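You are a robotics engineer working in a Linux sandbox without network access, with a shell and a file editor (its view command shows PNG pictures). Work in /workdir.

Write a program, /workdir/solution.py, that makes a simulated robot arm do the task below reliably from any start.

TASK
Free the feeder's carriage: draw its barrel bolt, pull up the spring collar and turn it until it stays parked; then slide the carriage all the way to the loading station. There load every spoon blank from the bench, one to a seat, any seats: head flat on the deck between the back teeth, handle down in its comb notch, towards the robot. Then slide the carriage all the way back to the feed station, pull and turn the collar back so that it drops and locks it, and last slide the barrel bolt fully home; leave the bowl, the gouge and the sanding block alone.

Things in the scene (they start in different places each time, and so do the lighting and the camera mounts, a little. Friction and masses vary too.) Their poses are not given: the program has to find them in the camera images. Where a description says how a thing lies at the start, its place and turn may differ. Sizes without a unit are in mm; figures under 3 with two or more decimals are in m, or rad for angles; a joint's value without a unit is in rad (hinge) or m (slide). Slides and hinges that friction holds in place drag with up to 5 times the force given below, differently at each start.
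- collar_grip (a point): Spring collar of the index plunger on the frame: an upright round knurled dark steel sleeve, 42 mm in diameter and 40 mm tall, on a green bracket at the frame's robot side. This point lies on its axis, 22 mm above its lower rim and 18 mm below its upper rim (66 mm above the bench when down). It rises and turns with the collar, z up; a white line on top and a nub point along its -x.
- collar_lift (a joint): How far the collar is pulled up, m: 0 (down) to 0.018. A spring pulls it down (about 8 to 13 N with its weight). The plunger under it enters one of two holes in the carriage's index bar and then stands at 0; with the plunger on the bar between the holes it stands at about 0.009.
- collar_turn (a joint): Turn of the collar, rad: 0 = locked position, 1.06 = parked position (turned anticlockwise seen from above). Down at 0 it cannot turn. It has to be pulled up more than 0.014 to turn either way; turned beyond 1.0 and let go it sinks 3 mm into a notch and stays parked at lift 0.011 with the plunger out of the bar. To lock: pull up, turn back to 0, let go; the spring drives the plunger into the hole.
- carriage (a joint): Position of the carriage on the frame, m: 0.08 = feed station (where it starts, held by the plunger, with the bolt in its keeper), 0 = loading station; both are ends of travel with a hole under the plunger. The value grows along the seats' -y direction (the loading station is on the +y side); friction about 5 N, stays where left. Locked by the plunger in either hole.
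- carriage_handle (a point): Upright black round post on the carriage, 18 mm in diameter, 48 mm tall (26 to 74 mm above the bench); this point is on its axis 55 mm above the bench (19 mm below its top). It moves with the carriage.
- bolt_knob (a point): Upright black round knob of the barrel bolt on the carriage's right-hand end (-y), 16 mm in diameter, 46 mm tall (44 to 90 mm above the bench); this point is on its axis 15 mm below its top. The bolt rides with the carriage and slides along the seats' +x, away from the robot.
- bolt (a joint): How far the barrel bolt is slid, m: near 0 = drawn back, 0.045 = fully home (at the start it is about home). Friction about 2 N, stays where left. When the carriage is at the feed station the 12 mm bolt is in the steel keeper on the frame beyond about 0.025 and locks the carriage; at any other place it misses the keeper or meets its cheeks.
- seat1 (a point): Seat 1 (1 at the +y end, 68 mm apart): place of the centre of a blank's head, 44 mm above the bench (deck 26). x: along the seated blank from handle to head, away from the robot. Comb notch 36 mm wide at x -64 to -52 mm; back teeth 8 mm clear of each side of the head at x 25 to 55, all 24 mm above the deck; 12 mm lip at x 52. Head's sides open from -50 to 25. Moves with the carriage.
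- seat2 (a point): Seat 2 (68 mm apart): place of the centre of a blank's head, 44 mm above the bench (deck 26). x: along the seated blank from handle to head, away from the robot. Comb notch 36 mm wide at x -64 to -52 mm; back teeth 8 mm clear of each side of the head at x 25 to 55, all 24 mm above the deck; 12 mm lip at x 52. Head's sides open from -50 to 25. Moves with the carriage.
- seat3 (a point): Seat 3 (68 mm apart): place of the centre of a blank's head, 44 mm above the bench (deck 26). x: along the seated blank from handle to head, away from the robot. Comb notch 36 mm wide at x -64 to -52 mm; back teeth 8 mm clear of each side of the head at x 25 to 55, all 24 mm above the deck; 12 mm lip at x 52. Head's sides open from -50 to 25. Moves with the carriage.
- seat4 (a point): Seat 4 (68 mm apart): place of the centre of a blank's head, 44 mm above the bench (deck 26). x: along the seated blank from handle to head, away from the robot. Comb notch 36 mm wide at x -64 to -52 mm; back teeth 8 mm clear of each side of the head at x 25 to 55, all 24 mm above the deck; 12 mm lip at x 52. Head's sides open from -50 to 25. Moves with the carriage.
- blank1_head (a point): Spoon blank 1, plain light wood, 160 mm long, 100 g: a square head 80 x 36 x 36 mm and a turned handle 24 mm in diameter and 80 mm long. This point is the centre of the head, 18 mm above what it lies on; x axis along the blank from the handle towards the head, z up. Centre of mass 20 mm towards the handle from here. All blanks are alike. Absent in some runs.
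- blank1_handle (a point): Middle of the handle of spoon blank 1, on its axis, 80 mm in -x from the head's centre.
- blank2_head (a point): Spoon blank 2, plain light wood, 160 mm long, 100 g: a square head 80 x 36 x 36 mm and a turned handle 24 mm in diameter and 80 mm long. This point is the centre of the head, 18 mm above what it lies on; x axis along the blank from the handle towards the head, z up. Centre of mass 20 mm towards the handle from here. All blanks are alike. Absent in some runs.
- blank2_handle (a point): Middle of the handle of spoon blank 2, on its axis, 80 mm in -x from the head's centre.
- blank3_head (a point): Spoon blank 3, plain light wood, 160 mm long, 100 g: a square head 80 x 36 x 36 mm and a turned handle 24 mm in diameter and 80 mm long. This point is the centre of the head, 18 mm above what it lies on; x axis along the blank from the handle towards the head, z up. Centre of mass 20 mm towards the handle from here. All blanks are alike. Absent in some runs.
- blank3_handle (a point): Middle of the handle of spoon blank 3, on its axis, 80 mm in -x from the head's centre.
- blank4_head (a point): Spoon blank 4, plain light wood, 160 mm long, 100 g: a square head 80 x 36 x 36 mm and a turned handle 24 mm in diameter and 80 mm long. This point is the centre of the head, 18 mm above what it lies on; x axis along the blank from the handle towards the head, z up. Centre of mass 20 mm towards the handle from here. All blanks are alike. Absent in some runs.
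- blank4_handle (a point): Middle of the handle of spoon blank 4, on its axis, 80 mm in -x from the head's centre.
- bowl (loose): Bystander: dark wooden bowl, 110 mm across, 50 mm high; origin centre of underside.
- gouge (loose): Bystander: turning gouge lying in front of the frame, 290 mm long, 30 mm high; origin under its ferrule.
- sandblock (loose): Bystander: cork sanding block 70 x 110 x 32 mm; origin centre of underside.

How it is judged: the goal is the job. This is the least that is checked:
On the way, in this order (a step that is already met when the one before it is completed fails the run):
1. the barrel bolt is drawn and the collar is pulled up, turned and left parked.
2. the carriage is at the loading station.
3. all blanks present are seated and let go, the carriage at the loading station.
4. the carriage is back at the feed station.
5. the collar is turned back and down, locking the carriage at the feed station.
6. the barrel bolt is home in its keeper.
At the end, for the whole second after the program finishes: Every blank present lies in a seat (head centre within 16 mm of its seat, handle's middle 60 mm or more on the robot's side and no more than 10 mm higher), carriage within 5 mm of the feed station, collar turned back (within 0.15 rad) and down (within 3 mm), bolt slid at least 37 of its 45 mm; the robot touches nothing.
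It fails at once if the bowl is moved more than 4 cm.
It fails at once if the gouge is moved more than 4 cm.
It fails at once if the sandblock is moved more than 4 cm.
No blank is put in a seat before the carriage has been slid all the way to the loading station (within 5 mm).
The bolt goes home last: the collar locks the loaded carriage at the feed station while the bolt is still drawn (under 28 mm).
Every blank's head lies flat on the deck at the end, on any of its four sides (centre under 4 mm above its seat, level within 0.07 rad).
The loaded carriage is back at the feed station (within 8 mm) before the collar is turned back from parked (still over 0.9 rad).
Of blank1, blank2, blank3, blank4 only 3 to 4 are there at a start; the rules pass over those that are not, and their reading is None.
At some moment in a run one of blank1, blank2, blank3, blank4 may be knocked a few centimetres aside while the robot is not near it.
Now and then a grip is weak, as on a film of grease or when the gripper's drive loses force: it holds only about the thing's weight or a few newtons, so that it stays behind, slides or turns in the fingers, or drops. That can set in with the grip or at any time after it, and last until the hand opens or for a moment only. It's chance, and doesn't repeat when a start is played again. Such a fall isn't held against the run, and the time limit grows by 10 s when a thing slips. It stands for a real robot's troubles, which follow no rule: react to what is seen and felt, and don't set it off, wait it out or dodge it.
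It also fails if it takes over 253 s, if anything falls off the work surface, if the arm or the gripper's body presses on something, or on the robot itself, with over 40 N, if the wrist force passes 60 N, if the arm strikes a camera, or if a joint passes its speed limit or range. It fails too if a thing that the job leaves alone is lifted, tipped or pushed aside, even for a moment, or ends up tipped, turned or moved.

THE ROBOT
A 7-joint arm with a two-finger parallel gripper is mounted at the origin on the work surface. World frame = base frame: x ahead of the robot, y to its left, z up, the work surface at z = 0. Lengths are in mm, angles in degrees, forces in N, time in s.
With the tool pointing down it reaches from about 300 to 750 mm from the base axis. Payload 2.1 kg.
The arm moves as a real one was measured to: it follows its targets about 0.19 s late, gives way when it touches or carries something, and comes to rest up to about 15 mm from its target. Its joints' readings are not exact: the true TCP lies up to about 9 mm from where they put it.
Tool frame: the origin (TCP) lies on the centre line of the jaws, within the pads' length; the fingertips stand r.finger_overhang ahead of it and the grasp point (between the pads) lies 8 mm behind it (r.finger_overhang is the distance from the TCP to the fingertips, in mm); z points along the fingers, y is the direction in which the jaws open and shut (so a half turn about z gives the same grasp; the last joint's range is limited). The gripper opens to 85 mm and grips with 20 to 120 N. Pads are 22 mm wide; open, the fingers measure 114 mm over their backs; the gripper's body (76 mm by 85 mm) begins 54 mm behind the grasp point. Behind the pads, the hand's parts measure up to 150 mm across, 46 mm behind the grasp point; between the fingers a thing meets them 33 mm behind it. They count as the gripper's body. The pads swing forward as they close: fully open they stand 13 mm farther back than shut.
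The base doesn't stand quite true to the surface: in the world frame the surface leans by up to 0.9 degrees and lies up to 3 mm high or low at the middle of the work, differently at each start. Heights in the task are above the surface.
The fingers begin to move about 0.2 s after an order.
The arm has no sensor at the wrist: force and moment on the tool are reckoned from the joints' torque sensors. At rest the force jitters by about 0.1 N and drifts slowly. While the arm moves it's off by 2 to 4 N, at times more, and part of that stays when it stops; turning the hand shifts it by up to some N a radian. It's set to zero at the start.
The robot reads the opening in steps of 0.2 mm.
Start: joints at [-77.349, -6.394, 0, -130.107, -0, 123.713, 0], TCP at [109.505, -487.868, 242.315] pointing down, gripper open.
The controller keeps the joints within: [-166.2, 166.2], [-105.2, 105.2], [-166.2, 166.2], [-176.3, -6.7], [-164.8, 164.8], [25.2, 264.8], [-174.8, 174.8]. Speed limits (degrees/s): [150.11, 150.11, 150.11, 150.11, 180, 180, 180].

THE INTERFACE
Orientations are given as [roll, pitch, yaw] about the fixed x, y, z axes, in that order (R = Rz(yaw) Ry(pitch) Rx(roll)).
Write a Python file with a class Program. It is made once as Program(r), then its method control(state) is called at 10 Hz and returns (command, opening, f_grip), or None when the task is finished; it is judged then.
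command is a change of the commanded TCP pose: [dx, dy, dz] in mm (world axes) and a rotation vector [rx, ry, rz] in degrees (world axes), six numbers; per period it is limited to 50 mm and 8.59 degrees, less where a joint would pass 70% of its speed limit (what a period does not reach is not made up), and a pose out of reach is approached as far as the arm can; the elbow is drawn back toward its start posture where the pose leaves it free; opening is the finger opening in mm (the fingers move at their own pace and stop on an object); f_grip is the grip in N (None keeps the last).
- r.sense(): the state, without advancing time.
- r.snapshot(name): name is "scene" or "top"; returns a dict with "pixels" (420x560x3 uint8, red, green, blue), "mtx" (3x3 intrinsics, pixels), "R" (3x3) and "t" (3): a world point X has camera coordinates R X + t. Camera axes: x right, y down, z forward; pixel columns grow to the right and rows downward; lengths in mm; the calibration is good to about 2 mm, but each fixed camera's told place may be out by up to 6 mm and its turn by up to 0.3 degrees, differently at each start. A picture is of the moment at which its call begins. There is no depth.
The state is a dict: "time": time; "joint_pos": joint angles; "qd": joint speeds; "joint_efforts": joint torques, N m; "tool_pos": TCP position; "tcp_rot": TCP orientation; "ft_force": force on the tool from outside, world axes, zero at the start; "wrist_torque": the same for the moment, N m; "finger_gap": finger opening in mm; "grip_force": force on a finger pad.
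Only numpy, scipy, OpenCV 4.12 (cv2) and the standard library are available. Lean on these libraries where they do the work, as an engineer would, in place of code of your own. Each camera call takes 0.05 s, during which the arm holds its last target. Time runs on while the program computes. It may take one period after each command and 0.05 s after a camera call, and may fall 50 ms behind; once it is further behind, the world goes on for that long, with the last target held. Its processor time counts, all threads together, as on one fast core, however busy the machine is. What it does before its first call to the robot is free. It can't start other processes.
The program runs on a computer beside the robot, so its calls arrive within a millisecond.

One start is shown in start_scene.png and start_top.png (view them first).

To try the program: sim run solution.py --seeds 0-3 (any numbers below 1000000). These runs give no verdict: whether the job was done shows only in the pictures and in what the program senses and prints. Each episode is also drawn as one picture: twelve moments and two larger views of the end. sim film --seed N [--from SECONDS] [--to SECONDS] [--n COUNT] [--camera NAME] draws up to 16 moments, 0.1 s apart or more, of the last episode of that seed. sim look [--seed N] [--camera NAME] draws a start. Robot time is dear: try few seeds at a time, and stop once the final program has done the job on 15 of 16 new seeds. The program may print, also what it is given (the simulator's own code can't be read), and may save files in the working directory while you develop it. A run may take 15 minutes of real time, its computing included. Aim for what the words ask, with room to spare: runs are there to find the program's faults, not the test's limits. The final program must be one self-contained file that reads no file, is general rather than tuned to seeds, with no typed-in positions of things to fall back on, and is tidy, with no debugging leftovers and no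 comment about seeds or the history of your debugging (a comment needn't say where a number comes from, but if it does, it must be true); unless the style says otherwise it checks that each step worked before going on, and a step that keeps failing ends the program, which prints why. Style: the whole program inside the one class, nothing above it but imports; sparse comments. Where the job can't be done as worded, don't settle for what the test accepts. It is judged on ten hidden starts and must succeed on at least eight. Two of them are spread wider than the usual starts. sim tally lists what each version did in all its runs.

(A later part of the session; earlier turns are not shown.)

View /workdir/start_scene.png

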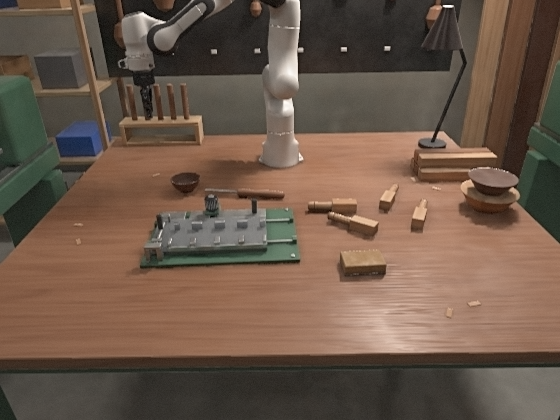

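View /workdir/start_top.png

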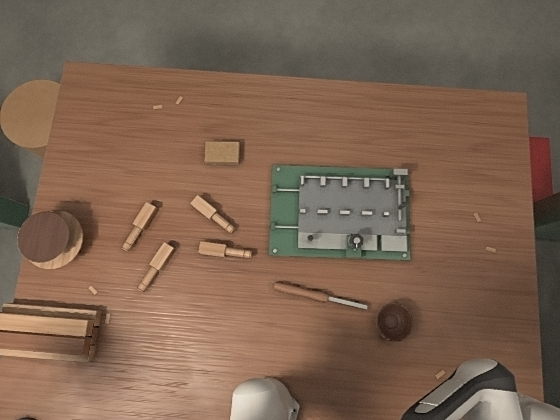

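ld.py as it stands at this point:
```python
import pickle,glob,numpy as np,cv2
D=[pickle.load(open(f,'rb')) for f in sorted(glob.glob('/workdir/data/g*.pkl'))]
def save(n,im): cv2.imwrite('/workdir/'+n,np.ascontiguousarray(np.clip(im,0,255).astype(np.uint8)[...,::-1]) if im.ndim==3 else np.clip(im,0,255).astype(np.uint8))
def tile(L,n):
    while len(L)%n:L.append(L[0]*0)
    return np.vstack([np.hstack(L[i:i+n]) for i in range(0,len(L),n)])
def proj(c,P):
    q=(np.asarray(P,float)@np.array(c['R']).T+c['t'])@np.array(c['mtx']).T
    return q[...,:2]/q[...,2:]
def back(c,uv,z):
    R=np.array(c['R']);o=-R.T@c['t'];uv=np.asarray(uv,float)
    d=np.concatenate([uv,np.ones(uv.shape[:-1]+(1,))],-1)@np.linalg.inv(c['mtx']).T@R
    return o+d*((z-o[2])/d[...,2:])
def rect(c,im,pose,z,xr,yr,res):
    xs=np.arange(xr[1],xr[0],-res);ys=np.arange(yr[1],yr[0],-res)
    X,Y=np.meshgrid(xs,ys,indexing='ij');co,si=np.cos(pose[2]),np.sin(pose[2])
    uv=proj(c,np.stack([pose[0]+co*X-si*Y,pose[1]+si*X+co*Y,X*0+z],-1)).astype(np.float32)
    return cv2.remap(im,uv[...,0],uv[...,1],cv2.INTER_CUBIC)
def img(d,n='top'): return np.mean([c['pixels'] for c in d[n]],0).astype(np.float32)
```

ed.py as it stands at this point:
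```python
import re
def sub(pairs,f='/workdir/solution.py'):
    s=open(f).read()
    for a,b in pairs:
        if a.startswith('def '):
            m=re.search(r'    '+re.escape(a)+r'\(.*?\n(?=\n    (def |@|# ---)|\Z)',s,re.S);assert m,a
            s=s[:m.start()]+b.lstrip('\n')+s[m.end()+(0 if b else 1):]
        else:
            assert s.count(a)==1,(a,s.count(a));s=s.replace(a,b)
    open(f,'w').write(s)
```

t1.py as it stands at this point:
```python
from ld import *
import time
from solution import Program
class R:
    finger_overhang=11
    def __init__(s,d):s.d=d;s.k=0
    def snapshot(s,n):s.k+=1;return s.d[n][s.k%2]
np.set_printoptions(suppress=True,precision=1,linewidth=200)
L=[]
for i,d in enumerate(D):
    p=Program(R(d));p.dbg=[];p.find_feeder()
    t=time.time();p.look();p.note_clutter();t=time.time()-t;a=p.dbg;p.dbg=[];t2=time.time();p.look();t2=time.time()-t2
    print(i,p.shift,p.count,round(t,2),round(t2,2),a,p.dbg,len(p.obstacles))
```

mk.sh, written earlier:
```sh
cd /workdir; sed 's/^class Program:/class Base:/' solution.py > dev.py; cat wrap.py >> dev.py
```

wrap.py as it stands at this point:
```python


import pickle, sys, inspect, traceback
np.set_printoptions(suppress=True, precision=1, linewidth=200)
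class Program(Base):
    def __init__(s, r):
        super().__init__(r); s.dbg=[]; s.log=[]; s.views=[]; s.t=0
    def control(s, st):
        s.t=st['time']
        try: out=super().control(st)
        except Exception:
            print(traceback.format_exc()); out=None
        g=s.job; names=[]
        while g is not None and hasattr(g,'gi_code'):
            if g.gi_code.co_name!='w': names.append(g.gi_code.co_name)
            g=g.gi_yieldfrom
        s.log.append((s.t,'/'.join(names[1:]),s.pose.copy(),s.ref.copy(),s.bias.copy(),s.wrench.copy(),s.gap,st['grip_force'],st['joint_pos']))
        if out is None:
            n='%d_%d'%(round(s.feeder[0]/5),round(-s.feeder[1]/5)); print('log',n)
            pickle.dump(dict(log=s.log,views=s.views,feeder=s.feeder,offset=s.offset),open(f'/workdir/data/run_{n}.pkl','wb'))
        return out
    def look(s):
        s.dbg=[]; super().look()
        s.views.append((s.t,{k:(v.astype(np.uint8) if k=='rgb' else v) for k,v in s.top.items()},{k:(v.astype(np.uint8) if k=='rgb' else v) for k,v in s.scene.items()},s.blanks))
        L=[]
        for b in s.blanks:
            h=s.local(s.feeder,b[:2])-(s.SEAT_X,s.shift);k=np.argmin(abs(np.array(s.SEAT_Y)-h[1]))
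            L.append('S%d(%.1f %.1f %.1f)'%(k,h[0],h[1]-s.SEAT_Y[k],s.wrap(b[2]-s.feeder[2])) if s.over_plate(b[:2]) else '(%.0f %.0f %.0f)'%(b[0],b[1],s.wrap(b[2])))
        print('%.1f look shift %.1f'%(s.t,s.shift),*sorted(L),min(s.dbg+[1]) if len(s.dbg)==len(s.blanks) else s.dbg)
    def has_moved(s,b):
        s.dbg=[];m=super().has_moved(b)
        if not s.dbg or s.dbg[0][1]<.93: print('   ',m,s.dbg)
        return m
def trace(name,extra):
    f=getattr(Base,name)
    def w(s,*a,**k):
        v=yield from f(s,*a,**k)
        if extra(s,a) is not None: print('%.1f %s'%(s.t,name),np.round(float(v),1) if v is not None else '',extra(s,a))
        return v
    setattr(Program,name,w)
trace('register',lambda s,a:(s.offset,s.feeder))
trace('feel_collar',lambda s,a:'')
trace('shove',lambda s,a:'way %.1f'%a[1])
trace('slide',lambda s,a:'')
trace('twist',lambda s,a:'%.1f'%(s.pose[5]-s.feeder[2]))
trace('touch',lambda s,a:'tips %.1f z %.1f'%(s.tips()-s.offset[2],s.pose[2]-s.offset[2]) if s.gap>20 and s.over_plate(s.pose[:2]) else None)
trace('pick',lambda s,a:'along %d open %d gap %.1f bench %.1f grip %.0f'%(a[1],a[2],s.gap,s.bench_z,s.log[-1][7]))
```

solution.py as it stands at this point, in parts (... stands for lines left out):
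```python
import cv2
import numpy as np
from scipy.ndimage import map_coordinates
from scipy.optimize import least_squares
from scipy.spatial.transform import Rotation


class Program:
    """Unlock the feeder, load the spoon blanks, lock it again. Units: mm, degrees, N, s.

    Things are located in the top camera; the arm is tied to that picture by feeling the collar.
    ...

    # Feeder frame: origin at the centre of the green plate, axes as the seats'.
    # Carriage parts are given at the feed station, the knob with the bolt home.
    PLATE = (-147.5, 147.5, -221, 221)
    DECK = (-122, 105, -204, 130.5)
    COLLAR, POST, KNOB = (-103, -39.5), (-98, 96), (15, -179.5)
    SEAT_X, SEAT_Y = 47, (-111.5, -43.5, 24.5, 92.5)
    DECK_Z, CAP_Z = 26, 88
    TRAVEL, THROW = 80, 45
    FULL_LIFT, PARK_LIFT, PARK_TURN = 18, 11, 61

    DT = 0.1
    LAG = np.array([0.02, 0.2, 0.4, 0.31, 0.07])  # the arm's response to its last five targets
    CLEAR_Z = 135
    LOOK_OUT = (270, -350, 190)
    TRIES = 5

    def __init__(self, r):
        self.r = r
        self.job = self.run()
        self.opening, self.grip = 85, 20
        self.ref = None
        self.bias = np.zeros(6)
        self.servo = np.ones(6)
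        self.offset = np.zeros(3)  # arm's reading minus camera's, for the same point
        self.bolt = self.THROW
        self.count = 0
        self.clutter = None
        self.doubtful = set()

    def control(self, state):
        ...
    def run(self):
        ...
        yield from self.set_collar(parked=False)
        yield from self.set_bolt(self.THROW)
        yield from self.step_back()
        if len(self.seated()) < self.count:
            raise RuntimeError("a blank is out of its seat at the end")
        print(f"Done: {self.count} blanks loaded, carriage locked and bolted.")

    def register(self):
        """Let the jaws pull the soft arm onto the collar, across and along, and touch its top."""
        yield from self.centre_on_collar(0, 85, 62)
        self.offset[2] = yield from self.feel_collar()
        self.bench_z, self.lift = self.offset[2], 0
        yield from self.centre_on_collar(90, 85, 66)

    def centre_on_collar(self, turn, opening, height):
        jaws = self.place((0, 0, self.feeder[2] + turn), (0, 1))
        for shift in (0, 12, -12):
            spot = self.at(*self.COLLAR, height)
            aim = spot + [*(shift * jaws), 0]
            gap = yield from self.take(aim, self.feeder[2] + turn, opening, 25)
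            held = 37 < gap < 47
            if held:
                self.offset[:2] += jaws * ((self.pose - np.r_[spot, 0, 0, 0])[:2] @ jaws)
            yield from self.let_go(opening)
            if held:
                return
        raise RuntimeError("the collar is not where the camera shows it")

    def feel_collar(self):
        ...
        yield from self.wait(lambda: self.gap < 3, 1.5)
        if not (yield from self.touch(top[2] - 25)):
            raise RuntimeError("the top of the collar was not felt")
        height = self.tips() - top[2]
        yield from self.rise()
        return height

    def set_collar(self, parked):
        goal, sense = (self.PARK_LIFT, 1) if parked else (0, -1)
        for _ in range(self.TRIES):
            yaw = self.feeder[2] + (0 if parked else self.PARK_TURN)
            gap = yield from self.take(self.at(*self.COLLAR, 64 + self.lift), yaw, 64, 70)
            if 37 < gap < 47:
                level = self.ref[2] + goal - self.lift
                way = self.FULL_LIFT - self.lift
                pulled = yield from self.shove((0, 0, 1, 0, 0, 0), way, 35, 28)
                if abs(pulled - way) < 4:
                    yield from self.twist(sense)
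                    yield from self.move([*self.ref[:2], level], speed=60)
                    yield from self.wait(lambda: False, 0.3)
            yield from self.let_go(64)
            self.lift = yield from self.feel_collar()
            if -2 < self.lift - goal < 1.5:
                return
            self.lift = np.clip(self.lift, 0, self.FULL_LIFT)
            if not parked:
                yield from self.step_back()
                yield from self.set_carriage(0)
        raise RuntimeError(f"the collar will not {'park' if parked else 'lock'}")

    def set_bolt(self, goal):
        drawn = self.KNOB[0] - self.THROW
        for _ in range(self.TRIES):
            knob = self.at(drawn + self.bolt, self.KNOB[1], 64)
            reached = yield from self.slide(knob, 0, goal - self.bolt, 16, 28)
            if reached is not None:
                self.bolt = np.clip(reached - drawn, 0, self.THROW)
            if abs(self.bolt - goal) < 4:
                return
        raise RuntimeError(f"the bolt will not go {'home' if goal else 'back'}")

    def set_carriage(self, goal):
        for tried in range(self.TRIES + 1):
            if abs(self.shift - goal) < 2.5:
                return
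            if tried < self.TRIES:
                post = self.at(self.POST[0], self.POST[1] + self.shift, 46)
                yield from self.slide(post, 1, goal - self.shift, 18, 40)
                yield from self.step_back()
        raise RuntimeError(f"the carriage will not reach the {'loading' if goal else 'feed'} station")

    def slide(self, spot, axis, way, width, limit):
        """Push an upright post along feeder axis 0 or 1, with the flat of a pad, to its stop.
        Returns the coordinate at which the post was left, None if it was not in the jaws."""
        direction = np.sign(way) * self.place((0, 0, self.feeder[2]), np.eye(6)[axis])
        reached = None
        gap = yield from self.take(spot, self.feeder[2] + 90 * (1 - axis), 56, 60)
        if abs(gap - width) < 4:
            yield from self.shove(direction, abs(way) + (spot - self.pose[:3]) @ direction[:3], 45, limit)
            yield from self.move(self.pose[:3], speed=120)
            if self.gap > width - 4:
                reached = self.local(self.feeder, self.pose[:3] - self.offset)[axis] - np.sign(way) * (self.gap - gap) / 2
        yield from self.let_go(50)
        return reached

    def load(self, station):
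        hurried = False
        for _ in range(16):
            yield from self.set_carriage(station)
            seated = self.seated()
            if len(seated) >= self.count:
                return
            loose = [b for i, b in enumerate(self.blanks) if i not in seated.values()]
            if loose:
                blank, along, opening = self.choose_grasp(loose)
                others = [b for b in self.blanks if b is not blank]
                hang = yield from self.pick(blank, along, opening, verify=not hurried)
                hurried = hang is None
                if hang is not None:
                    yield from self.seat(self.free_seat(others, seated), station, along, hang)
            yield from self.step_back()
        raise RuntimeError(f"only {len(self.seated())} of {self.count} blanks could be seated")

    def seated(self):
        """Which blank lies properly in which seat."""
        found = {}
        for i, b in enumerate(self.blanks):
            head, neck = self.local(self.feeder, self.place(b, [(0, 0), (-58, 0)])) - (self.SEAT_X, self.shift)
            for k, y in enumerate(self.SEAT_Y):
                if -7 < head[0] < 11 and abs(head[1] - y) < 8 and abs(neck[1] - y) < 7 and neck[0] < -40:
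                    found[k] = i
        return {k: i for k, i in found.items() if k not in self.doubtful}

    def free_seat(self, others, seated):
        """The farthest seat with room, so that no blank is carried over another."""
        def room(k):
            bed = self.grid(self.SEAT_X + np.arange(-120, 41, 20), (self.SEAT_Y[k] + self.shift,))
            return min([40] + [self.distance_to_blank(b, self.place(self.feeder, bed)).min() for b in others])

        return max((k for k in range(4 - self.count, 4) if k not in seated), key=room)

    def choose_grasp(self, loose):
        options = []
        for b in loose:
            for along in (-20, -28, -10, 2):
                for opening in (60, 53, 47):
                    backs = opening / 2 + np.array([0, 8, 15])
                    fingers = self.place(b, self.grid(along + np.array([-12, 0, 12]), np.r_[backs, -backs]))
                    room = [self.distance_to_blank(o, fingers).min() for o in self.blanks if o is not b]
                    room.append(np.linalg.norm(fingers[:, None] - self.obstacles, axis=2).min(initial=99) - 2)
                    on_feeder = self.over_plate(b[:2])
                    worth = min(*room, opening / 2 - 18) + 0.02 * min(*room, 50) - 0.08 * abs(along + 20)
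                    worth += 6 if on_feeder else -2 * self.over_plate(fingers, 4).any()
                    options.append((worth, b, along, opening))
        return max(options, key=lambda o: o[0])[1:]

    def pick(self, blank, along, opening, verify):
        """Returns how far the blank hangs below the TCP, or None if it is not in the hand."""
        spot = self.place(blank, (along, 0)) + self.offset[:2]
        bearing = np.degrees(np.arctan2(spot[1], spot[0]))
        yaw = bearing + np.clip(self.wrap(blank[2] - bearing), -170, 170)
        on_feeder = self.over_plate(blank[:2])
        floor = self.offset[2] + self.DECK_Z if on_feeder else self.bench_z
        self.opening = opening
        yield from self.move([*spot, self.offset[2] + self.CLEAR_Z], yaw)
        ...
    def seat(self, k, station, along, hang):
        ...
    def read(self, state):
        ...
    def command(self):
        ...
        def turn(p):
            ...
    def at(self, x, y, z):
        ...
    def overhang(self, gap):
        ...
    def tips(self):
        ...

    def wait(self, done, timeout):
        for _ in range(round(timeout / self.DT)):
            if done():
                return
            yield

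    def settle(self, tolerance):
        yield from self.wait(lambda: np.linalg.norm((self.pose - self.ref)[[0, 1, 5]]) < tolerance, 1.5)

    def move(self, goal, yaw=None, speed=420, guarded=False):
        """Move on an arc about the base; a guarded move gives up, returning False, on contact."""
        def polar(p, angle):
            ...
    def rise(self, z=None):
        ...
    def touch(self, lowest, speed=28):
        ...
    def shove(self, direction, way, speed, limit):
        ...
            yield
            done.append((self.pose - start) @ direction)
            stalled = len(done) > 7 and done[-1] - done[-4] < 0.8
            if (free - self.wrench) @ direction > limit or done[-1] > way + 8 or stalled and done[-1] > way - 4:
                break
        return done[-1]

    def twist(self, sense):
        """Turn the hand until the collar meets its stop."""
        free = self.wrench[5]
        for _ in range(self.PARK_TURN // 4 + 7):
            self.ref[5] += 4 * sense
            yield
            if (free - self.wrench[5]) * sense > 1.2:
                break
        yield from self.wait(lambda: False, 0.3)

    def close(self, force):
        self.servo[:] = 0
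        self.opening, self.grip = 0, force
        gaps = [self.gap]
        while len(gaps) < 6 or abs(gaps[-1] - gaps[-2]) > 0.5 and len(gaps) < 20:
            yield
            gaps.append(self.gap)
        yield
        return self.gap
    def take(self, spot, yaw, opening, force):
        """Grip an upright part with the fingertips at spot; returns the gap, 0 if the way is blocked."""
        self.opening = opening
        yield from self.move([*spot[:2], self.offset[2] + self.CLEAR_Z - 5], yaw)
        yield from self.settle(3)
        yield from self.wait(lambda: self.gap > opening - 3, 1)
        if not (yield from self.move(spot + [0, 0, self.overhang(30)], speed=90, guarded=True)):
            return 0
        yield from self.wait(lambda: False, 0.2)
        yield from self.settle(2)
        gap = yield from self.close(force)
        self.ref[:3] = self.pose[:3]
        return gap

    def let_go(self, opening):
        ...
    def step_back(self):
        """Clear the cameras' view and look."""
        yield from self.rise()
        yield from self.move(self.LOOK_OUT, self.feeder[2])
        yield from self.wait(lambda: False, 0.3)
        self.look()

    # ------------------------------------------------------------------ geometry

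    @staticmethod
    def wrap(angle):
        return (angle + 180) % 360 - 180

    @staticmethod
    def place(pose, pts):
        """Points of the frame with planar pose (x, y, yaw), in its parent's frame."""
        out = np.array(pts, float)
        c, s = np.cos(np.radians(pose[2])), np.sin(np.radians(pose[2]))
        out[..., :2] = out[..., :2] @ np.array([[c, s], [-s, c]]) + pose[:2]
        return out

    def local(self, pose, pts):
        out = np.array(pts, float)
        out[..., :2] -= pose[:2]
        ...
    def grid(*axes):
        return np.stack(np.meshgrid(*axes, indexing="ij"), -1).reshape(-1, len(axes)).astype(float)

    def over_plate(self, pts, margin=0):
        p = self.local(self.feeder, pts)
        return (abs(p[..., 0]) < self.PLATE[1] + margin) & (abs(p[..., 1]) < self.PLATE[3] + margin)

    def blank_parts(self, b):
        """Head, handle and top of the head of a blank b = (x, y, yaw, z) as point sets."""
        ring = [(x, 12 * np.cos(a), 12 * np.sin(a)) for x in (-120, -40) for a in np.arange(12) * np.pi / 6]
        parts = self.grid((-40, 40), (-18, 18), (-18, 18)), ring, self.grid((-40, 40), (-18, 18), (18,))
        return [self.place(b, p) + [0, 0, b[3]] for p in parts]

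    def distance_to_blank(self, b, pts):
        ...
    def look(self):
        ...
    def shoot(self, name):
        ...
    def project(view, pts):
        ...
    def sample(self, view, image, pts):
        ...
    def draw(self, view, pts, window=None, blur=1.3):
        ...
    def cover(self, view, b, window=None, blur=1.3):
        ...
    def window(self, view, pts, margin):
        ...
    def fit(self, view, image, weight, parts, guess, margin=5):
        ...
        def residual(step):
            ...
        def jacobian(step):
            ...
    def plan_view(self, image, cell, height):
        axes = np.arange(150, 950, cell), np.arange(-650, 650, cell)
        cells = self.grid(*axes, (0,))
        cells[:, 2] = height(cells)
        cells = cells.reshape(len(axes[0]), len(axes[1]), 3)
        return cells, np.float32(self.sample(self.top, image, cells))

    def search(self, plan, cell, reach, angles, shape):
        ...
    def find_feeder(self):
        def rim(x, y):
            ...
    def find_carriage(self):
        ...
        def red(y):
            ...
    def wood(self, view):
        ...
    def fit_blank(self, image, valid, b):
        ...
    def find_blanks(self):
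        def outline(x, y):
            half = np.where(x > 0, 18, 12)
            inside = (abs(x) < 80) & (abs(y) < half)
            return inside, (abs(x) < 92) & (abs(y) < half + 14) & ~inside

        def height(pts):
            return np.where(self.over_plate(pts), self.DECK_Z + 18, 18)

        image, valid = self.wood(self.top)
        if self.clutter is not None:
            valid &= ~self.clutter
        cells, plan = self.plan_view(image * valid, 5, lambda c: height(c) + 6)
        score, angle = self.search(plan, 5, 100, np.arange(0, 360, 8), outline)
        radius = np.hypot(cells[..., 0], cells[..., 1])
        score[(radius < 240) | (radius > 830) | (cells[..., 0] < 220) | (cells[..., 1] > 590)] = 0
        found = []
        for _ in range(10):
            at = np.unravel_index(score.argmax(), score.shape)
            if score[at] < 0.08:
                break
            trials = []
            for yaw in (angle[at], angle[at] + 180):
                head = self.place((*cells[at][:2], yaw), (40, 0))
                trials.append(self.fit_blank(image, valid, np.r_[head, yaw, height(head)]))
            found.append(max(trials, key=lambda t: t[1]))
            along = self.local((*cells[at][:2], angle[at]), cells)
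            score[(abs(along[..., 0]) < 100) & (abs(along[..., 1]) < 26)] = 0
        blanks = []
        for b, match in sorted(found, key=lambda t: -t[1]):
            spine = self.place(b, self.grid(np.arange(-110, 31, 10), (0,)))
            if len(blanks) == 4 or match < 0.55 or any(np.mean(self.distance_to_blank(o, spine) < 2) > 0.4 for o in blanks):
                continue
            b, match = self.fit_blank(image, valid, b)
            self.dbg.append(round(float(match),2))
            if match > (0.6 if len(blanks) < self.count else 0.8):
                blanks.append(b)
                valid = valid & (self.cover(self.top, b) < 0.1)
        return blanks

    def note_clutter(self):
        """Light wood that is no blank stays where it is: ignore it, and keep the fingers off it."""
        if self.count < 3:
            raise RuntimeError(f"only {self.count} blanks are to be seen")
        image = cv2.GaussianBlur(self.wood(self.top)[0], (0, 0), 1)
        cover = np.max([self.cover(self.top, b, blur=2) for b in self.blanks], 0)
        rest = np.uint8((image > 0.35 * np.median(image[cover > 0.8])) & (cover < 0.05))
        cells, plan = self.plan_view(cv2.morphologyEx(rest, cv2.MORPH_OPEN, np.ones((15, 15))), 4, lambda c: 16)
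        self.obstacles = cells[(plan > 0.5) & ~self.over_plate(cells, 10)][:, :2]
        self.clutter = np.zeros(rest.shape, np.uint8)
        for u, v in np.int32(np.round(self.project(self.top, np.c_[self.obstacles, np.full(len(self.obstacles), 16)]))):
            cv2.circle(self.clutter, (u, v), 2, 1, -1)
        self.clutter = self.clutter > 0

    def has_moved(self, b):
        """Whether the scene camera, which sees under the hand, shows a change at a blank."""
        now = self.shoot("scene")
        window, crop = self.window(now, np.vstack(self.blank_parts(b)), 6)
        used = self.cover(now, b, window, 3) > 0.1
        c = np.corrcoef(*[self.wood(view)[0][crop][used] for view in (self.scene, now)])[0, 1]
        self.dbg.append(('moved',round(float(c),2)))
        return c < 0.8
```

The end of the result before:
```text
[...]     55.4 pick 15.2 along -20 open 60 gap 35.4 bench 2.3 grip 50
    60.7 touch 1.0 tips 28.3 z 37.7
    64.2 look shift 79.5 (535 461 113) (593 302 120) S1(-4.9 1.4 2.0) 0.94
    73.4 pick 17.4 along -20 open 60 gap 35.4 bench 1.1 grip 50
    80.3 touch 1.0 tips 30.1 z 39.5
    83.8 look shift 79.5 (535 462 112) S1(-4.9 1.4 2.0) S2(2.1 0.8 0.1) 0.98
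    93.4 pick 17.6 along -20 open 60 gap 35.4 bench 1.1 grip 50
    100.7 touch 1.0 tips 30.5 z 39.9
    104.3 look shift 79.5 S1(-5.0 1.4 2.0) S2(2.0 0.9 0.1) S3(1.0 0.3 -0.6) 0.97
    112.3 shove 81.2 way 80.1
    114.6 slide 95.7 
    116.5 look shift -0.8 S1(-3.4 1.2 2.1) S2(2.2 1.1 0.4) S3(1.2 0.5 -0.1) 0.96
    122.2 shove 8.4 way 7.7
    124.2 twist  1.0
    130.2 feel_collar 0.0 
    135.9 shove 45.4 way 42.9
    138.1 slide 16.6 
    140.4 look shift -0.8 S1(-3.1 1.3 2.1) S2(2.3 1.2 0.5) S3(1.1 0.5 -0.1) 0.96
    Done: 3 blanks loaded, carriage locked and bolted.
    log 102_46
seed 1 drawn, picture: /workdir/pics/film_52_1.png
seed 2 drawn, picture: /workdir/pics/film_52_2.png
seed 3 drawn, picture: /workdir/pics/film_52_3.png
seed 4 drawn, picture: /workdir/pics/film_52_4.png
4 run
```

```bash
cd /workdir; cat > vw.py <<'E'
import pickle,numpy as np,sys,cv2
from solution import Program
from ld import save,tile
d=pickle.load(open(f'data/run_{sys.argv[1]}.pkl','rb'));p=Program(None);L=[]
for i in sys.argv[2:]:
    i,sh=map(int,i.split(':'));t,top,sc,B=d['views'][i]
    xs=np.arange(130,-140,-1/3);ys=np.arange(150,-220,-1/2.)
    G=p.grid(xs,ys+sh,(56,));uv=p.project(top,p.place(d['feeder'],G)).reshape(len(xs),len(ys),2).astype(np.float32)
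    A=cv2.remap(top['rgb'],uv[...,0],uv[...,1],cv2.INTER_CUBIC)*1.2
    for x in(87,7,-73):A[(130-x)*3,::5]=(255,255,0)
    L.append(A)
save('a.png',tile(L,3 if len(L)>2 else 2))
E
python3 vw.py 102_46 4:80 5:0 6:0
```

View /workdir/a.png

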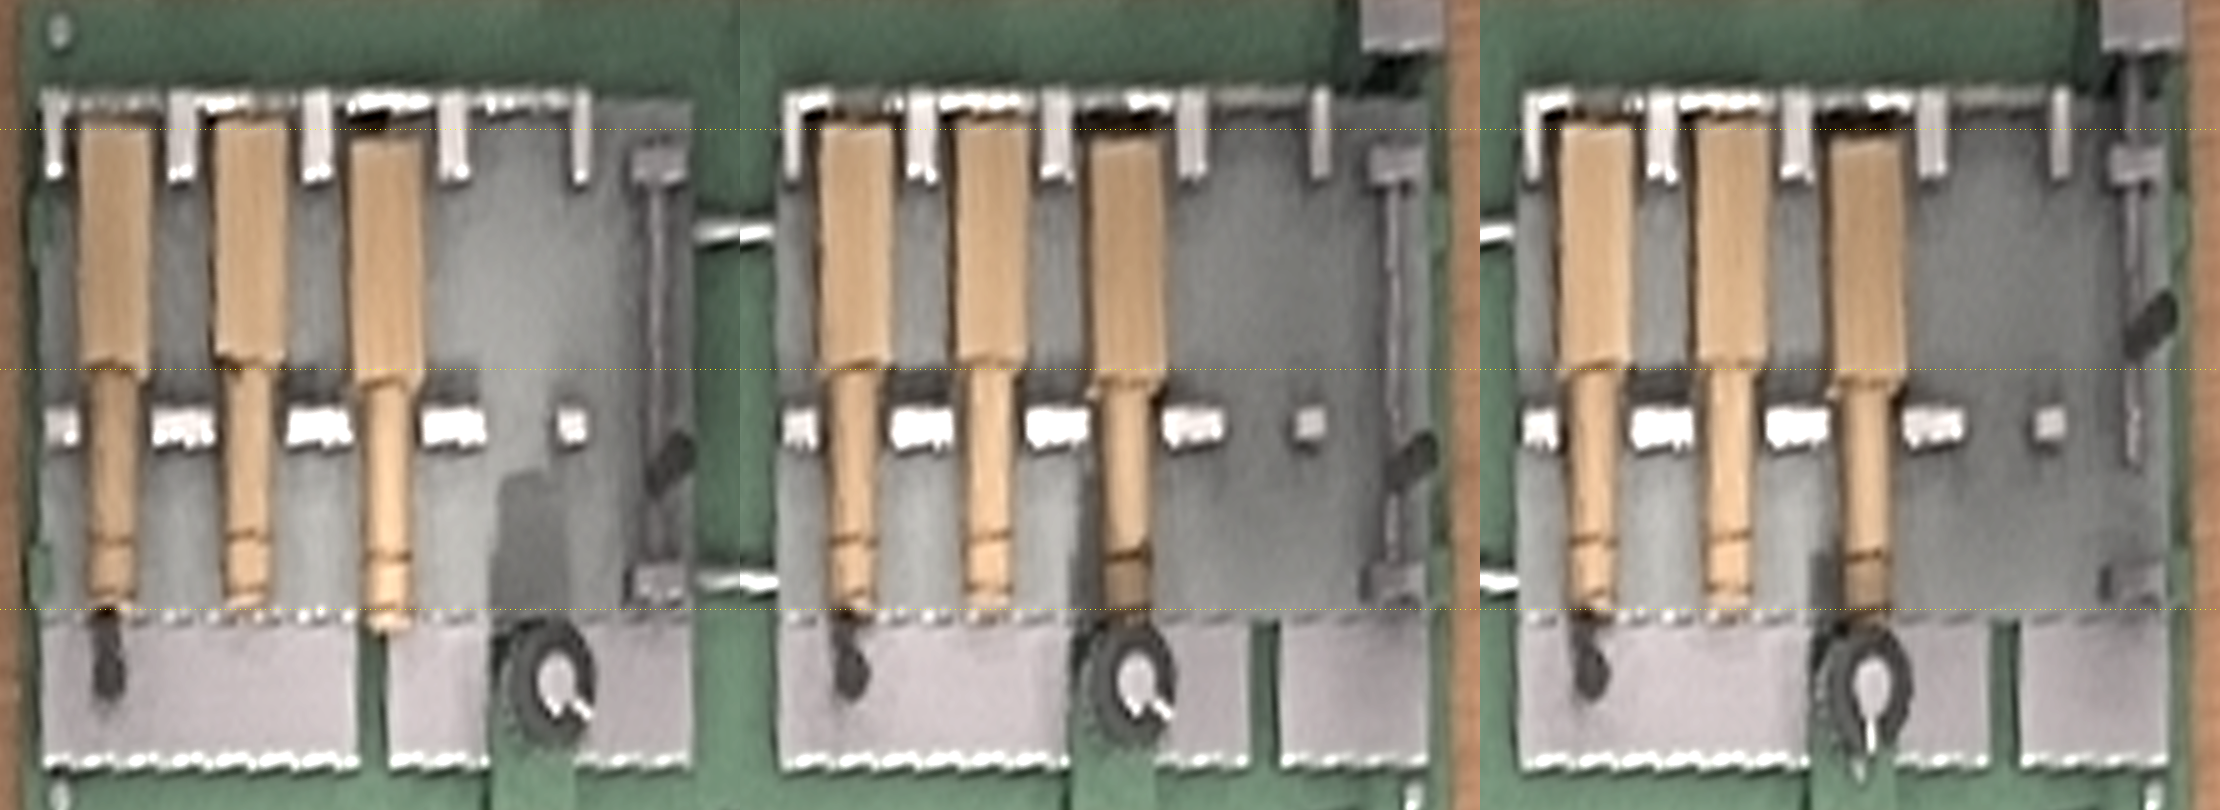

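```bash
cd /workdir; python3 - <<'E'
from ed import sub
sub([("DECK_Z, CAP_Z = 26, 88","DECK_Z, CAP_Z = 26, 90"),
("    LOOK_OUT = (270, -350, 190)\n",""),
("""        yield from self.move(self.LOOK_OUT, self.feeder[2])
""","""        x = np.clip(self.feeder[0] - 290, 100, 270)
        yield from self.move((x, -np.sqrt(440 ** 2 - x ** 2), 190), self.feeder[2])
"""),
("def register",'''
    def register(self):
        """Let the jaws pull the soft arm onto the collar, across and along, and touch its top."""
        yield from self.centre_on_collar(self.feeder[2], 62)
        self.offset[2] = self.bench_z = yield from self.feel_collar()
        yield from self.centre_on_collar(self.feeder[2] + 90, 66)
'''),
("def centre_on_collar",'''
    def centre_on_collar(self, yaw, height):
        spot, jaws = self.at(*self.COLLAR, height), self.place((0, 0, yaw), (0, 1, 0))
        for miss in ((0, 0), (0, 10), (0, -10), (0, 0), (14, 0), (-14, 0)):
            gap = yield from self.take(spot + self.place((0, 0, yaw), (*miss, 0)), yaw, 85, 25)
            error = (self.pose[:3] - spot) @ jaws
            yield from self.let_go(85)
            if 37 < gap < 43:
                self.offset += error * jaws
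                return
        raise RuntimeError("the collar is not where the camera shows it")
'''),
("def set_collar",'''
    def set_collar(self, parked):
        """Pull, turn and lower the collar; the height at which it then stays tells if it worked."""
        goal, sense = (self.PARK_LIFT, 1) if parked else (0, -1)
        yaw = self.feeder[2] + (0 if parked else self.PARK_TURN)
        for _ in range(self.TRIES):
            gap = yield from self.take(self.at(*self.COLLAR, 65 + self.lift), yaw, 64, 70)
            if 37 < gap < 47:
                way = self.FULL_LIFT - self.lift
                pulled = yield from self.shove((0, 0, 1, 0, 0, 0), way, 35, 28)
                if abs(pulled - way) < 5 and (yield from self.twist(sense)):
                    yield from self.move([*self.ref[:2], self.pose[2] + goal - self.FULL_LIFT], speed=70)
                    yield from self.pause(0.2)
            yield from self.let_go(64)
            lift = yield from self.feel_collar()
            self.lift = np.clip(lift, 0, self.FULL_LIFT)
            if -2 < lift - goal < 1.5:
                return
            if not parked and lift < self.PARK_LIFT - 1.5:  # the plunger stands on the bar
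                yield from self.push_carriage(0)
        raise RuntimeError(f"the collar will not {'park' if parked else 'lock'}")
'''),
("def set_carriage",'''
    def set_carriage(self, goal):
        tries = 0
        while abs(self.shift - goal) > 3.5:
            if tries == self.TRIES:
                raise RuntimeError(f"the carriage will not reach the {'loading' if goal else 'feed'} station")
            tries += 1
            yield from self.push_carriage(goal)
        self.shift = goal

    def push_carriage(self, goal):
        post = self.at(self.POST[0], self.POST[1] + self.shift, 46)
        yield from self.slide(post, 1, 1 if goal else -1, abs(goal - self.shift), 18, 40)
        yield from self.step_back()
'''),
("self.slide(knob, 0, goal - self.bolt, 16, 28)","self.slide(knob, 0, 1 if goal else -1, abs(goal - self.bolt), 16, 28)"),
("def slide",'''
    def slide(self, spot, axis, sense, way, width, limit):
        """Push an upright post along feeder axis 0 or 1, with the flat of a pad, to its stop.
        Returns the coordinate at which the post was left, None if it was not in the jaws."""
        direction = sense * self.place((0, 0, self.feeder[2]), np.eye(6)[axis])
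        reached = None
        gap = yield from self.take(spot, self.feeder[2] + 90 * (1 - axis), 56, 60)
        if abs(gap - width) < 4:
            yield from self.shove(direction, way + (spot - self.pose[:3]) @ direction[:3], 45, limit)
            yield from self.move(self.pose[:3], speed=120)
            if self.gap > width - 4:
                reached = self.local(self.feeder, self.pose[:3] - self.offset)[axis] - sense * (self.gap - gap) / 2
        yield from self.let_go(56)
        return reached
'''),
("def load",'''
    def load(self, station):
        """Pick, seat and look again until every blank is seen in a seat."""
        for _ in range(self.count + 2 * self.TRIES):
            yield from self.set_carriage(station)
            seated = self.seated()
            if len(seated) >= self.count:
                return
            loose = [b for i, b in enumerate(self.blanks) if i not in seated.values()]
            if loose:
                blank, along, opening = self.choose_grasp(loose)
                k = self.free_seat([b for b in self.blanks if b is not blank], seated)
                hang = yield from self.pick(blank, along, opening)
                if hang is not None:
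                    yield from self.seat(k, along, hang)
            yield from self.step_back()
        raise RuntimeError(f"only {len(self.seated())} of {self.count} blanks could be seated")
'''),
("if -7 < head[0] < 11 and","if -7 < head[0] < 11.5 and"),
("def choose_grasp",'''
    def choose_grasp(self, loose):
        """Blank, place along it and opening that leave the fingers most room; the feeder is cleared first."""
        flanks = np.add.outer(self.SEAT_Y, (-34, 34)).ravel() + self.shift
        teeth = np.vstack([self.grid(self.SEAT_X + np.array([30, 40, 50]), flanks),
                           self.grid((self.SEAT_X - 58,), np.add.outer(flanks, (-11, 0, 11)).ravel())])
        obstacles = np.vstack([self.obstacles, self.place(self.feeder, teeth)])
        options = []
        for b, along, opening in itertools.product(loose, (-21, -29, -10, 2), (60, 53, 47)):
            backs = opening / 2 + np.array([0, 8, 15])
            fingers = self.place(b, self.grid(along + np.array([-12, 0, 12]), np.r_[backs, -backs]))
            room = min([50, cdist(fingers, obstacles).min() - 3]
                       + [self.distance_to_blank(o, fingers).min() for o in self.blanks if o is not b])
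            worth = min(room, opening / 2 - 18) + 0.02 * room - 0.08 * abs(along + 21)
            worth += 12 if self.over_plate(b[:2]) else -2 * self.over_plate(fingers, 4).any()
            worth -= 5 * sum(np.linalg.norm(self.place(b, (along, 0)) - p) < 5 for p in self.tried)
            options.append((worth, b, along, opening))
        return max(options, key=lambda o: o[0])[1:]
'''),
("def pick",'''
    def pick(self, blank, along, opening):
        """Returns how far the blank hangs below the TCP, or None if it is not in the hand."""
        seen = self.place(blank, (along, 0))
        spot = seen + self.offset[:2]
        bearing = np.degrees(np.arctan2(spot[1], spot[0]))
        yaw = bearing + np.clip(self.wrap(blank[2] - bearing), -170, 170)  # the last joint's range
        on_feeder = self.over_plate(blank[:2])
        floor = self.offset[2] + self.DECK_Z if on_feeder else self.bench_z
        self.opening = opening
        yield from self.move([*spot, self.offset[2] + self.CLEAR_Z], yaw)
        yield from self.settle(2.5)
        self.startled = not self.startled and self.has_moved(blank)
        if self.startled:
            return None
        self.tried.append(seen)
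        if (yield from self.move([*spot, floor + (80 if on_feeder else 52)], speed=150, guarded=True)):
            yield from self.touch(floor - 30)
        ground = self.tips()
        if not on_feeder:
            if ground > floor + 24:
                return None
            self.bench_z = min(ground, floor + 5)
        self.ref[2] = self.pose[2] + 14  # the pads swing down as they close
        yield
        gap = yield from self.close(50)
        hang = self.pose[2] - ground
        if not 20 < gap < 55:
            yield from self.let_go(opening)
            return None
        yield from self.rise(self.offset[2] + hang + (105 if on_feeder else 88))
        return hang if self.gap > 20 else None
'''),
("def seat",'''
    def seat(self, k, along, hang):
        spot = self.at(self.SEAT_X + 2 + along, self.SEAT_Y[k] + self.shift, self.DECK_Z + hang)
        height = self.ref[2]
        if not self.over_plate(self.pose[:2]):  # square the blank before it comes over the feeder
            y = max(self.PLATE[3], self.local(self.feeder, self.pose[:2])[1] - 150)
            yield from self.move([*self.at(self.SEAT_X + along, y, 0)[:2], height], self.feeder[2], speed=300)
        if self.gap > 20:
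            yield from self.move([*spot[:2], height], self.feeder[2], speed=250)
        if self.gap < 20:
            return
        if (yield from self.move(spot + [0, 0, 38], speed=120, guarded=True)):
            yield from self.settle(1.2)
            yield from self.touch(spot[2] - 12)
        if self.pose[2] > spot[2] + 6:  # it has slid or turned in the fingers, or is caught on a tooth
            yield from self.shove((0, 0, -1, 0, 0, 0), self.pose[2] - spot[2], 30, 10)
        self.doubtful.discard(k)
        if self.pose[2] > spot[2] + 14:
            self.doubtful.add(k)
        yield from self.move(self.pose[:3]) if self.ref[2] < self.pose[2] - 5 else ()
        self.ref[2] = self.pose[2]
        yield from self.let_go(48)
'''),
("        yield from self.move(self.pose[:3]) if self.ref[2] < self.pose[2] - 5 else ()\n",""),
("def twist",'''
    def twist(self, sense):
        """Turn the hand until the collar meets its stop; False if it slips from the fingers."""
        free, height = self.wrench[5], self.pose[2]
        for _ in range(self.PARK_TURN // 4 + 7):
            self.ref[5] += 4 * sense
            yield
            if self.gap < 35 or self.pose[2] > height + 8:
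                return False
            if (free - self.wrench[5]) * sense > 1.2:
                break
        yield from self.pause(0.2)
        return True
'''),
("    def settle(","    def pause(self, time):\n        yield from range(round(time / self.DT))\n\n    def settle("),
("self.wait(lambda: False, 0.2)","self.pause(0.2)"),
("self.wait(lambda: False, 0.3)","self.pause(0.3)"),
("        self.bolt = self.THROW\n","        self.bolt, self.lift = self.THROW, 0\n"),
("        self.doubtful = set()\n","        self.doubtful = set()  # seats in which a blank did not go down to the deck\n        self.tried = []\n        self.startled = False\n"),
("import cv2\n","import itertools\n\nimport cv2\n"),
("from scipy.spatial.transform","from scipy.spatial.distance import cdist\nfrom scipy.spatial.transform"),
("""        radius = np.hypot(cells[..., 0], cells[..., 1])
        score[(radius < 240) | (radius > 830) | (cells[..., 0] < 220) | (cells[..., 1] > 590)] = 0
""","""        score[~self.in_reach(cells, 50 if self.count else 0)] = 0
"""),
("    def blank_parts(","""    @staticmethod
    def in_reach(pts, margin=0):
        x, y = pts[..., 0], pts[..., 1]
        return (np.hypot(x, y) < 830 + margin) & (x > 220 - margin) & (abs(y) < 590 + margin)

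    def blank_parts("""),
("np.arange(150, 950, cell), np.arange(-650, 650, cell)","np.arange(80, 980, cell), np.arange(-720, 720, cell)"),
("def note_clutter",'''
    def note_clutter(self):
        """Light wood that is no blank stays where it is: ignore it, and keep the fingers off it."""
        if self.count < 3:
            raise RuntimeError(f"only {self.count} blanks are to be seen")
        image = cv2.GaussianBlur(self.wood(self.top)[0], (0, 0), 1)
        cover = np.max([self.cover(self.top, b, blur=2) for b in self.blanks], 0)
        rest = np.uint8((image > 0.35 * np.median(image[cover > 0.8])) & (cover < 0.05))
        cells, wide = self.plan_view(cv2.morphologyEx(rest, cv2.MORPH_OPEN, np.ones((15, 15))), 3, lambda c: 16)
        found = (wide > 0) | (self.sample(self.top, rest, cells) > 0) & ~self.in_reach(cells, -30)
        pts = cells[found & ~self.over_plate(cells, 10)]
        self.obstacles = pts[:, :2]
        marks = np.zeros(rest.shape, np.uint8)
        u, v = np.clip(np.round(self.project(self.top, pts)), 0, np.array(rest.shape[::-1]) - 1).astype(int).T
        marks[v, u] = 1
        self.clutter = cv2.dilate(marks, np.ones((5, 5))) > 0
'''),
("if match > (0.6 if len(blanks) < self.count else 0.8):","if len(blanks) < self.count and match > 0.6 or match > 0.8 and self.in_reach(b, 10):"),
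])
sub([("'along %d open %d gap %.1f bench %.1f grip %.0f'","'along %d open %d gap %.1f bench %.1f grip %.0f'"),
("trace('slide',lambda s,a:'')","trace('slide',lambda s,a:'')\ntrace('seat',lambda s,a:'k %d gap %.0f doubt %s'%(a[0],s.gap,s.doubtful) if s.doubtful or s.gap<20 else None)"),
("print('log',n)","print('log',n,'q7max %.0f'%max(abs(l[8][6]) for l in s.log))")],'/workdir/wrap.py')
E
OMP_NUM_THREADS=1 python3 t1.py | awk '{printf "%s/%s/%s ", $2,$3,$5}'
cat > inj.py <<'E'

Traced=Program
class Program(Traced):
    def control(s,st):
        out=super().control(st)
        if out is None: return out
        if not hasattr(s,'rng'):
            s.rng=np.random.default_rng(int(s.feeder[0]/5)); s.until=-1; s.wide=0; s.ev={'twist':s.rng.integers(2),'drop':2}; s.n=0; s.last=''; s.arm=None
        name=s.log[-1][1]; y=s.local(s.feeder,s.pose[:2])[1]
        if 'twist' in name:
            s.n+=1
            if s.n==(10 if s.ev['twist'] else 30): s.until=s.t+.5; s.wide=46; print('%.1f INJECT collar'%s.t)
        if name.startswith('load/seat') and not s.last.startswith('load/seat'):
            s.arm=s.rng.uniform(0,260) if s.ev['drop'] and y>260 else None
        if name.startswith('load/seat/move') and s.arm is not None and y<s.arm+50:
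            s.arm=None; s.ev['drop']-=1; s.until=s.t+.4; s.wide=41; print('%.1f INJECT drop y %.0f'%(s.t,y))
        s.last=name
        return (out[0],s.wide,out[2]) if s.t<s.until and out[1]==0 else out
E
sh mk.sh; cat dev.py inj.py > devi.py; sim run devi.py --seeds 5-7
```

```text
-0.75/4/0.51 -1.0/4/0.51 -0.25/4/0.54 -0.5/3/0.54 0.25/4/0.54 -0.5/3/0.55 -0.25/3/0.53 -0.25/3/0.53 -1.5/4/0.53 0.25/4/0.54 -1.25/4/0.53 -0.25/4/0.54 0.25/4/0.52 1.0/3/0.55 0.0/4/0.56 -0.25/4/0.55 -0.75/4/0.54 0.0/3/0.55 -1.5/4/0.49 -0.25/4/0.52 0.0/3/0.53 -1.25/4/0.52 -0.25/4/0.53 0.0/3/0.53 -0.25/3/0.52 0.0/3/0.6 -0.5/3/0.55 -0.25/3/0.54 -0.5/3/0.56 0.5/4/0.54 0.25/3/0.57 -0.5/4/0.52 0.0/3/0.55 -0.75/4/0.53 0.5/4/0.54 -0.75/3/0.55 -0.5/4/0.55 0.75/3/0.61 0.75/4/0.56 -0.25/3/0.54 seed 5: ran (181.63 s, 4.93 s of it while the program computed)
  peaks (forces smoothed over 0.04 s; joint_speed as a share of its limit): {'wrist_N': 35.59, 'joint_speed': 0.51}
  printed:
    0.0 look shift -0.8 (383 268 121) (550 259 174) (642 150 5) [0.97, 0.97, 0.96, 0.48]
    10.1 feel_collar -3.7 
    15.5 register  (array([ 2.9, -7.4, -3.7]), array([ 518.2, -123.4,   -1.9]))
    20.8 shove 44.0 way 44.4
    22.9 slide -28.6 
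    28.9 shove 18.8 way 18.0
    29.8 INJECT collar
    30.2 twist 0.0 42.7
    34.0 feel_collar 13.1 
    37.9 shove 1.1 way 4.9
    39.1 twist 1.0 30.6
    43.6 feel_collar 10.1 
    50.5 shove 80.9 way 79.5
    52.8 slide 176.5 
    55.3 look shift 79.2 (383 268 121) (565 221 165) (642 149 5) 0.93
    63.5 pick 14.2 along -21 open 60 gap 35.4 bench 1.3 grip 50
    66.5 INJECT drop y 95
    69.3 shove 0.3 way 33.7
    70.7 seat  k 1 gap 48 doubt {1}
    73.1 look shift 79.2 (565 221 165) (642 149 5) S1(8.9 2.1 -2.8) 0.93
    80.0 touch 1.0 tips 27.3 z 32.7
    81.6 pick 12.8 along -21 open 60 gap 35.6 bench 1.3 grip 34
    85.7 touch 1.0 tips 27.3 z 36.7
    89.5 look shift 79.2 (565 221 165) (642 149 5) S1(1.4 -0.4 -0.9) 0.93
    98.3 pick 16.0 along -21 open 60 gap 35.4 bench 1.4 grip 50
    101.9 INJECT drop y 96
    105.1 shove 0.5 way 32.8
    106.5 seat  k 2 gap 48 doubt {2}
    109.1 look shift 79.2 (643 149 5) S1(1.4 -0.4 -0.8) S2(8.8 5.8 0.6) 0.97
    116.0 touch 1.0 tips 28.2 z 33.6
    117.6 pick 12.7 along -21 open 60 gap 35.4 bench 1.4 grip 50
    121.4 touch 1.0 tips 30.9 z 40.3
    125.3 look shift 79.2 (643 150 5) S1(1.3 -0.3 -0.8) S2(2.1 -0.7 -0.2) 0.97
    134.2 pick 16.0 along -21 open 60 gap 35.4 bench 0.4 grip 50
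    138.6 touch 1.0 tips 35.1 z 44.5
    142.6 look shift 79.2 S1(1.4 -0.3 -0.8) S2(1.9 -0.7 -0.2) S3(-4.0 -0.6 -0.5) 0.98
    150.9 shove 81.3 way 80.5
    153.2 slide 95.9 
    155.5 look shift -0.8 S1(1.9 0.0 -0.4) S2(1.8 -0.2 0.2) S3(-4.2 -0.7 0.0) 0.98
    161.5 shove 8.4 way 7.9
    163.5 twist 1.0 -2.4
    169.1 feel_collar -0.1 
    175.1 shove 44.8 way 42.2
    177.2 slide 16.7 
    179.6 look shift -0.8 S1(1.9 0.0 -0.4) S2(2.1 -0.2 0.2) S3(-4.1 -0.7 -0.0) 0.98
    Done: 3 blanks loaded, carriage locked and bolted.
    log 104_25 q7max 144
seed 6: ran (160.99 s, 4.19 s of it while the program computed)
  peaks (forces smoothed over 0.04 s; joint_speed as a share of its limit): {'wrist_N': 37.39, 'joint_speed': 0.58}
  printed:
    0.0 look shift -0.2 (452 206 -81) (490 64 -114) (622 314 3) [0.95, 0.94, 0.92, 0.56, 0.53]
    9.4 feel_collar 2.4 
    14.7 register  (array([ 0.7, -2.2,  2.4]), array([ 492.5, -242. ,   -0.7]))
    20.0 shove 46.1 way 44.8
    22.1 slide -30.4 
    27.9 shove 18.8 way 18.0
    29.9 twist 1.0 63.3
    34.9 feel_collar 10.3 
    41.9 shove 81.2 way 79.7
    44.2 slide 176.7 
    46.4 look shift 80.0 (452 206 -81) (503 125 -112) (622 314 3) 0.92
    55.8 pick 16.9 along -21 open 60 gap 35.6 bench 2.2 grip 31
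    57.8 INJECT drop y 262
    58.8 seat  k 1 gap 0 doubt set()
    61.3 look shift 80.0 (452 206 -81) (503 125 -112) S3(9.3 0.0 4.3) 0.95
    69.9 pick 14.6 along -21 open 60 gap 35.4 bench 3.5 grip 50
    72.9 INJECT drop y 63
    75.7 shove 0.4 way 31.2
    77.1 seat  k 1 gap 48 doubt {1}
    79.4 look shift 80.0 (502 125 -112) S1(11.5 -6.9 -0.7) S3(9.2 -0.1 4.2) 0.94
    86.2 touch 1.0 tips 25.3 z 30.7
    87.8 pick 12.7 along -21 open 60 gap 35.4 bench 3.5 grip 50
    91.6 touch 1.0 tips 28.2 z 37.6
    95.3 look shift 80.0 (503 125 -112) S1(1.6 1.2 0.2) S3(9.2 -0.1 4.2) 0.95
    103.9 pick 14.9 along -21 open 60 gap 35.4 bench 2.6 grip 50
    110.9 touch 1.0 tips 30.2 z 39.6
    114.6 look shift 80.0 S1(1.6 1.3 0.3) S2(6.1 2.2 0.6) S3(9.1 -0.1 4.2) 0.97
    122.6 shove 81.3 way 80.5
    124.9 slide 95.9 
    126.9 look shift -0.8 S1(2.1 1.1 0.2) S2(5.1 2.2 0.6) S3(8.9 0.3 4.4) 0.97
    133.3 shove 8.2 way 7.7
    134.2 INJECT collar
    134.6 twist 0.0 18.1
    138.3 feel_collar 13.1 
    142.2 shove 1.0 way 4.9
    143.3 twist 1.0 33.9
    148.4 feel_collar -0.0 
    154.5 shove 45.8 way 44.9
    156.6 slide 15.0 
    159.0 look shift -1.0 S1(2.0 1.5 0.2) S2(5.0 2.5 0.7) S3(8.9 0.7 4.5) 0.97
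    Done: 3 blanks loaded, carriage locked and bolted.
    log 98_48 q7max 134
seed 7: ran (202.72 s, 5.42 s of it while the program computed)
  peaks (forces smoothed over 0.04 s; joint_speed as a share of its limit): {'wrist_N': 37.43, 'joint_speed': 0.48}
  printed:
    0.0 look shift -1.5 (350 357 84) (429 324 71) (569 172 163) (615 291 143) 0.92
    9.7 feel_collar -2.2 
    15.1 register  (array([ 0.4, -5.5, -2.2]), array([ 557.9, -128.6,   -1.8]))
    20.3 shove 46.0 way 45.1
    22.4 slide -30.1 
    28.3 shove 18.8 way 18.0
    30.3 twist 1.0 62.9
    34.9 feel_collar 10.2 
    42.1 shove 80.4 way 79.1
    44.4 slide 176.5 
    46.8 look shift 78.2 (350 356 84) (429 324 71) (566 262 131) (567 171 162) 0.84
    55.3 pick 14.1 along -21 open 60 gap 35.4 bench 2.8 grip 50
    58.2 INJECT drop y 82
    66.3 look shift 78.2 (429 324 71) (566 262 131) (567 171 162) S1(14.0 7.1 0.7) 0.84
    73.2 touch 1.0 tips 28.3 z 33.7
    74.8 pick 14.1 along -21 open 60 gap 35.4 bench 2.8 grip 51
    79.1 touch 1.0 tips 29.4 z 38.8
    82.8 look shift 78.2 (429 324 70) (566 262 131) (567 171 162) S0(0.7 2.1 -0.1) 0.85
    91.5 pick 14.6 along -21 open 60 gap 35.4 bench 4.0 grip 51
    93.7 INJECT drop y 172
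    101.9 look shift 78.2 (565 262 131) (567 171 162) S0(0.6 2.2 -0.1) S2(0.3 -6.7 -0.9) 0.85
    108.7 touch 1.0 tips 28.9 z 34.3
    110.2 pick 13.7 along -21 open 60 gap 35.4 bench 4.0 grip 50
    113.8 touch 1.0 tips 31.8 z 41.2
    117.5 look shift 78.2 (566 262 131) (567 172 162) S0(0.7 2.1 -0.1) S1(-0.1 1.8 -0.3) 0.84
    126.4 pick 16.1 along -21 open 60 gap 35.4 bench 4.4 grip 50
    132.7 touch 1.0 tips 35.6 z 45.1
    136.5 look shift 78.2 (568 172 161) S0(0.6 2.1 -0.1) S1(-0.2 1.8 -0.3) S2(3.1 1.6 1.1) 0.96
    145.5 pick 16.0 along -21 open 60 gap 35.4 bench 3.3 grip 50
    151.9 touch 1.0 tips 35.9 z 45.3
    155.9 look shift 78.2 S0(0.7 2.2 -0.1) S1(-0.2 1.8 -0.3) S2(3.1 1.7 1.1) S3(5.6 1.6 0.6) 0.97
    164.2 shove 81.2 way 80.3
    166.4 slide 95.9 
    168.7 look shift -1.5 S0(0.3 2.1 0.2) S1(0.5 1.6 -0.1) S2(3.4 1.3 1.2) S3(5.3 1.1 0.9) 0.97
    175.2 shove 8.2 way 7.8
    176.1 INJECT collar
    176.5 twist 0.0 17.9
    179.9 feel_collar 13.2 
    183.7 shove 0.8 way 4.8
    184.8 twist 1.0 34.4
    190.4 feel_collar 0.0 
    196.2 shove 44.4 way 43.5
    198.3 slide 15.2 
    200.7 look shift -1.5 S0(0.3 2.1 0.3) S1(0.4 1.6 -0.1) S2(3.4 1.3 1.2) S3(5.3 1.2 0.9) 0.97
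    Done: 4 blanks loaded, carriage locked and bolted.
    log 112_26 q7max 145
seed 5 drawn, picture: /workdir/pics/film_55_5.png
seed 6 drawn, picture: /workdir/pics/film_55_6.png
seed 7 drawn, picture: /workdir/pics/film_55_7.png
3 run
```

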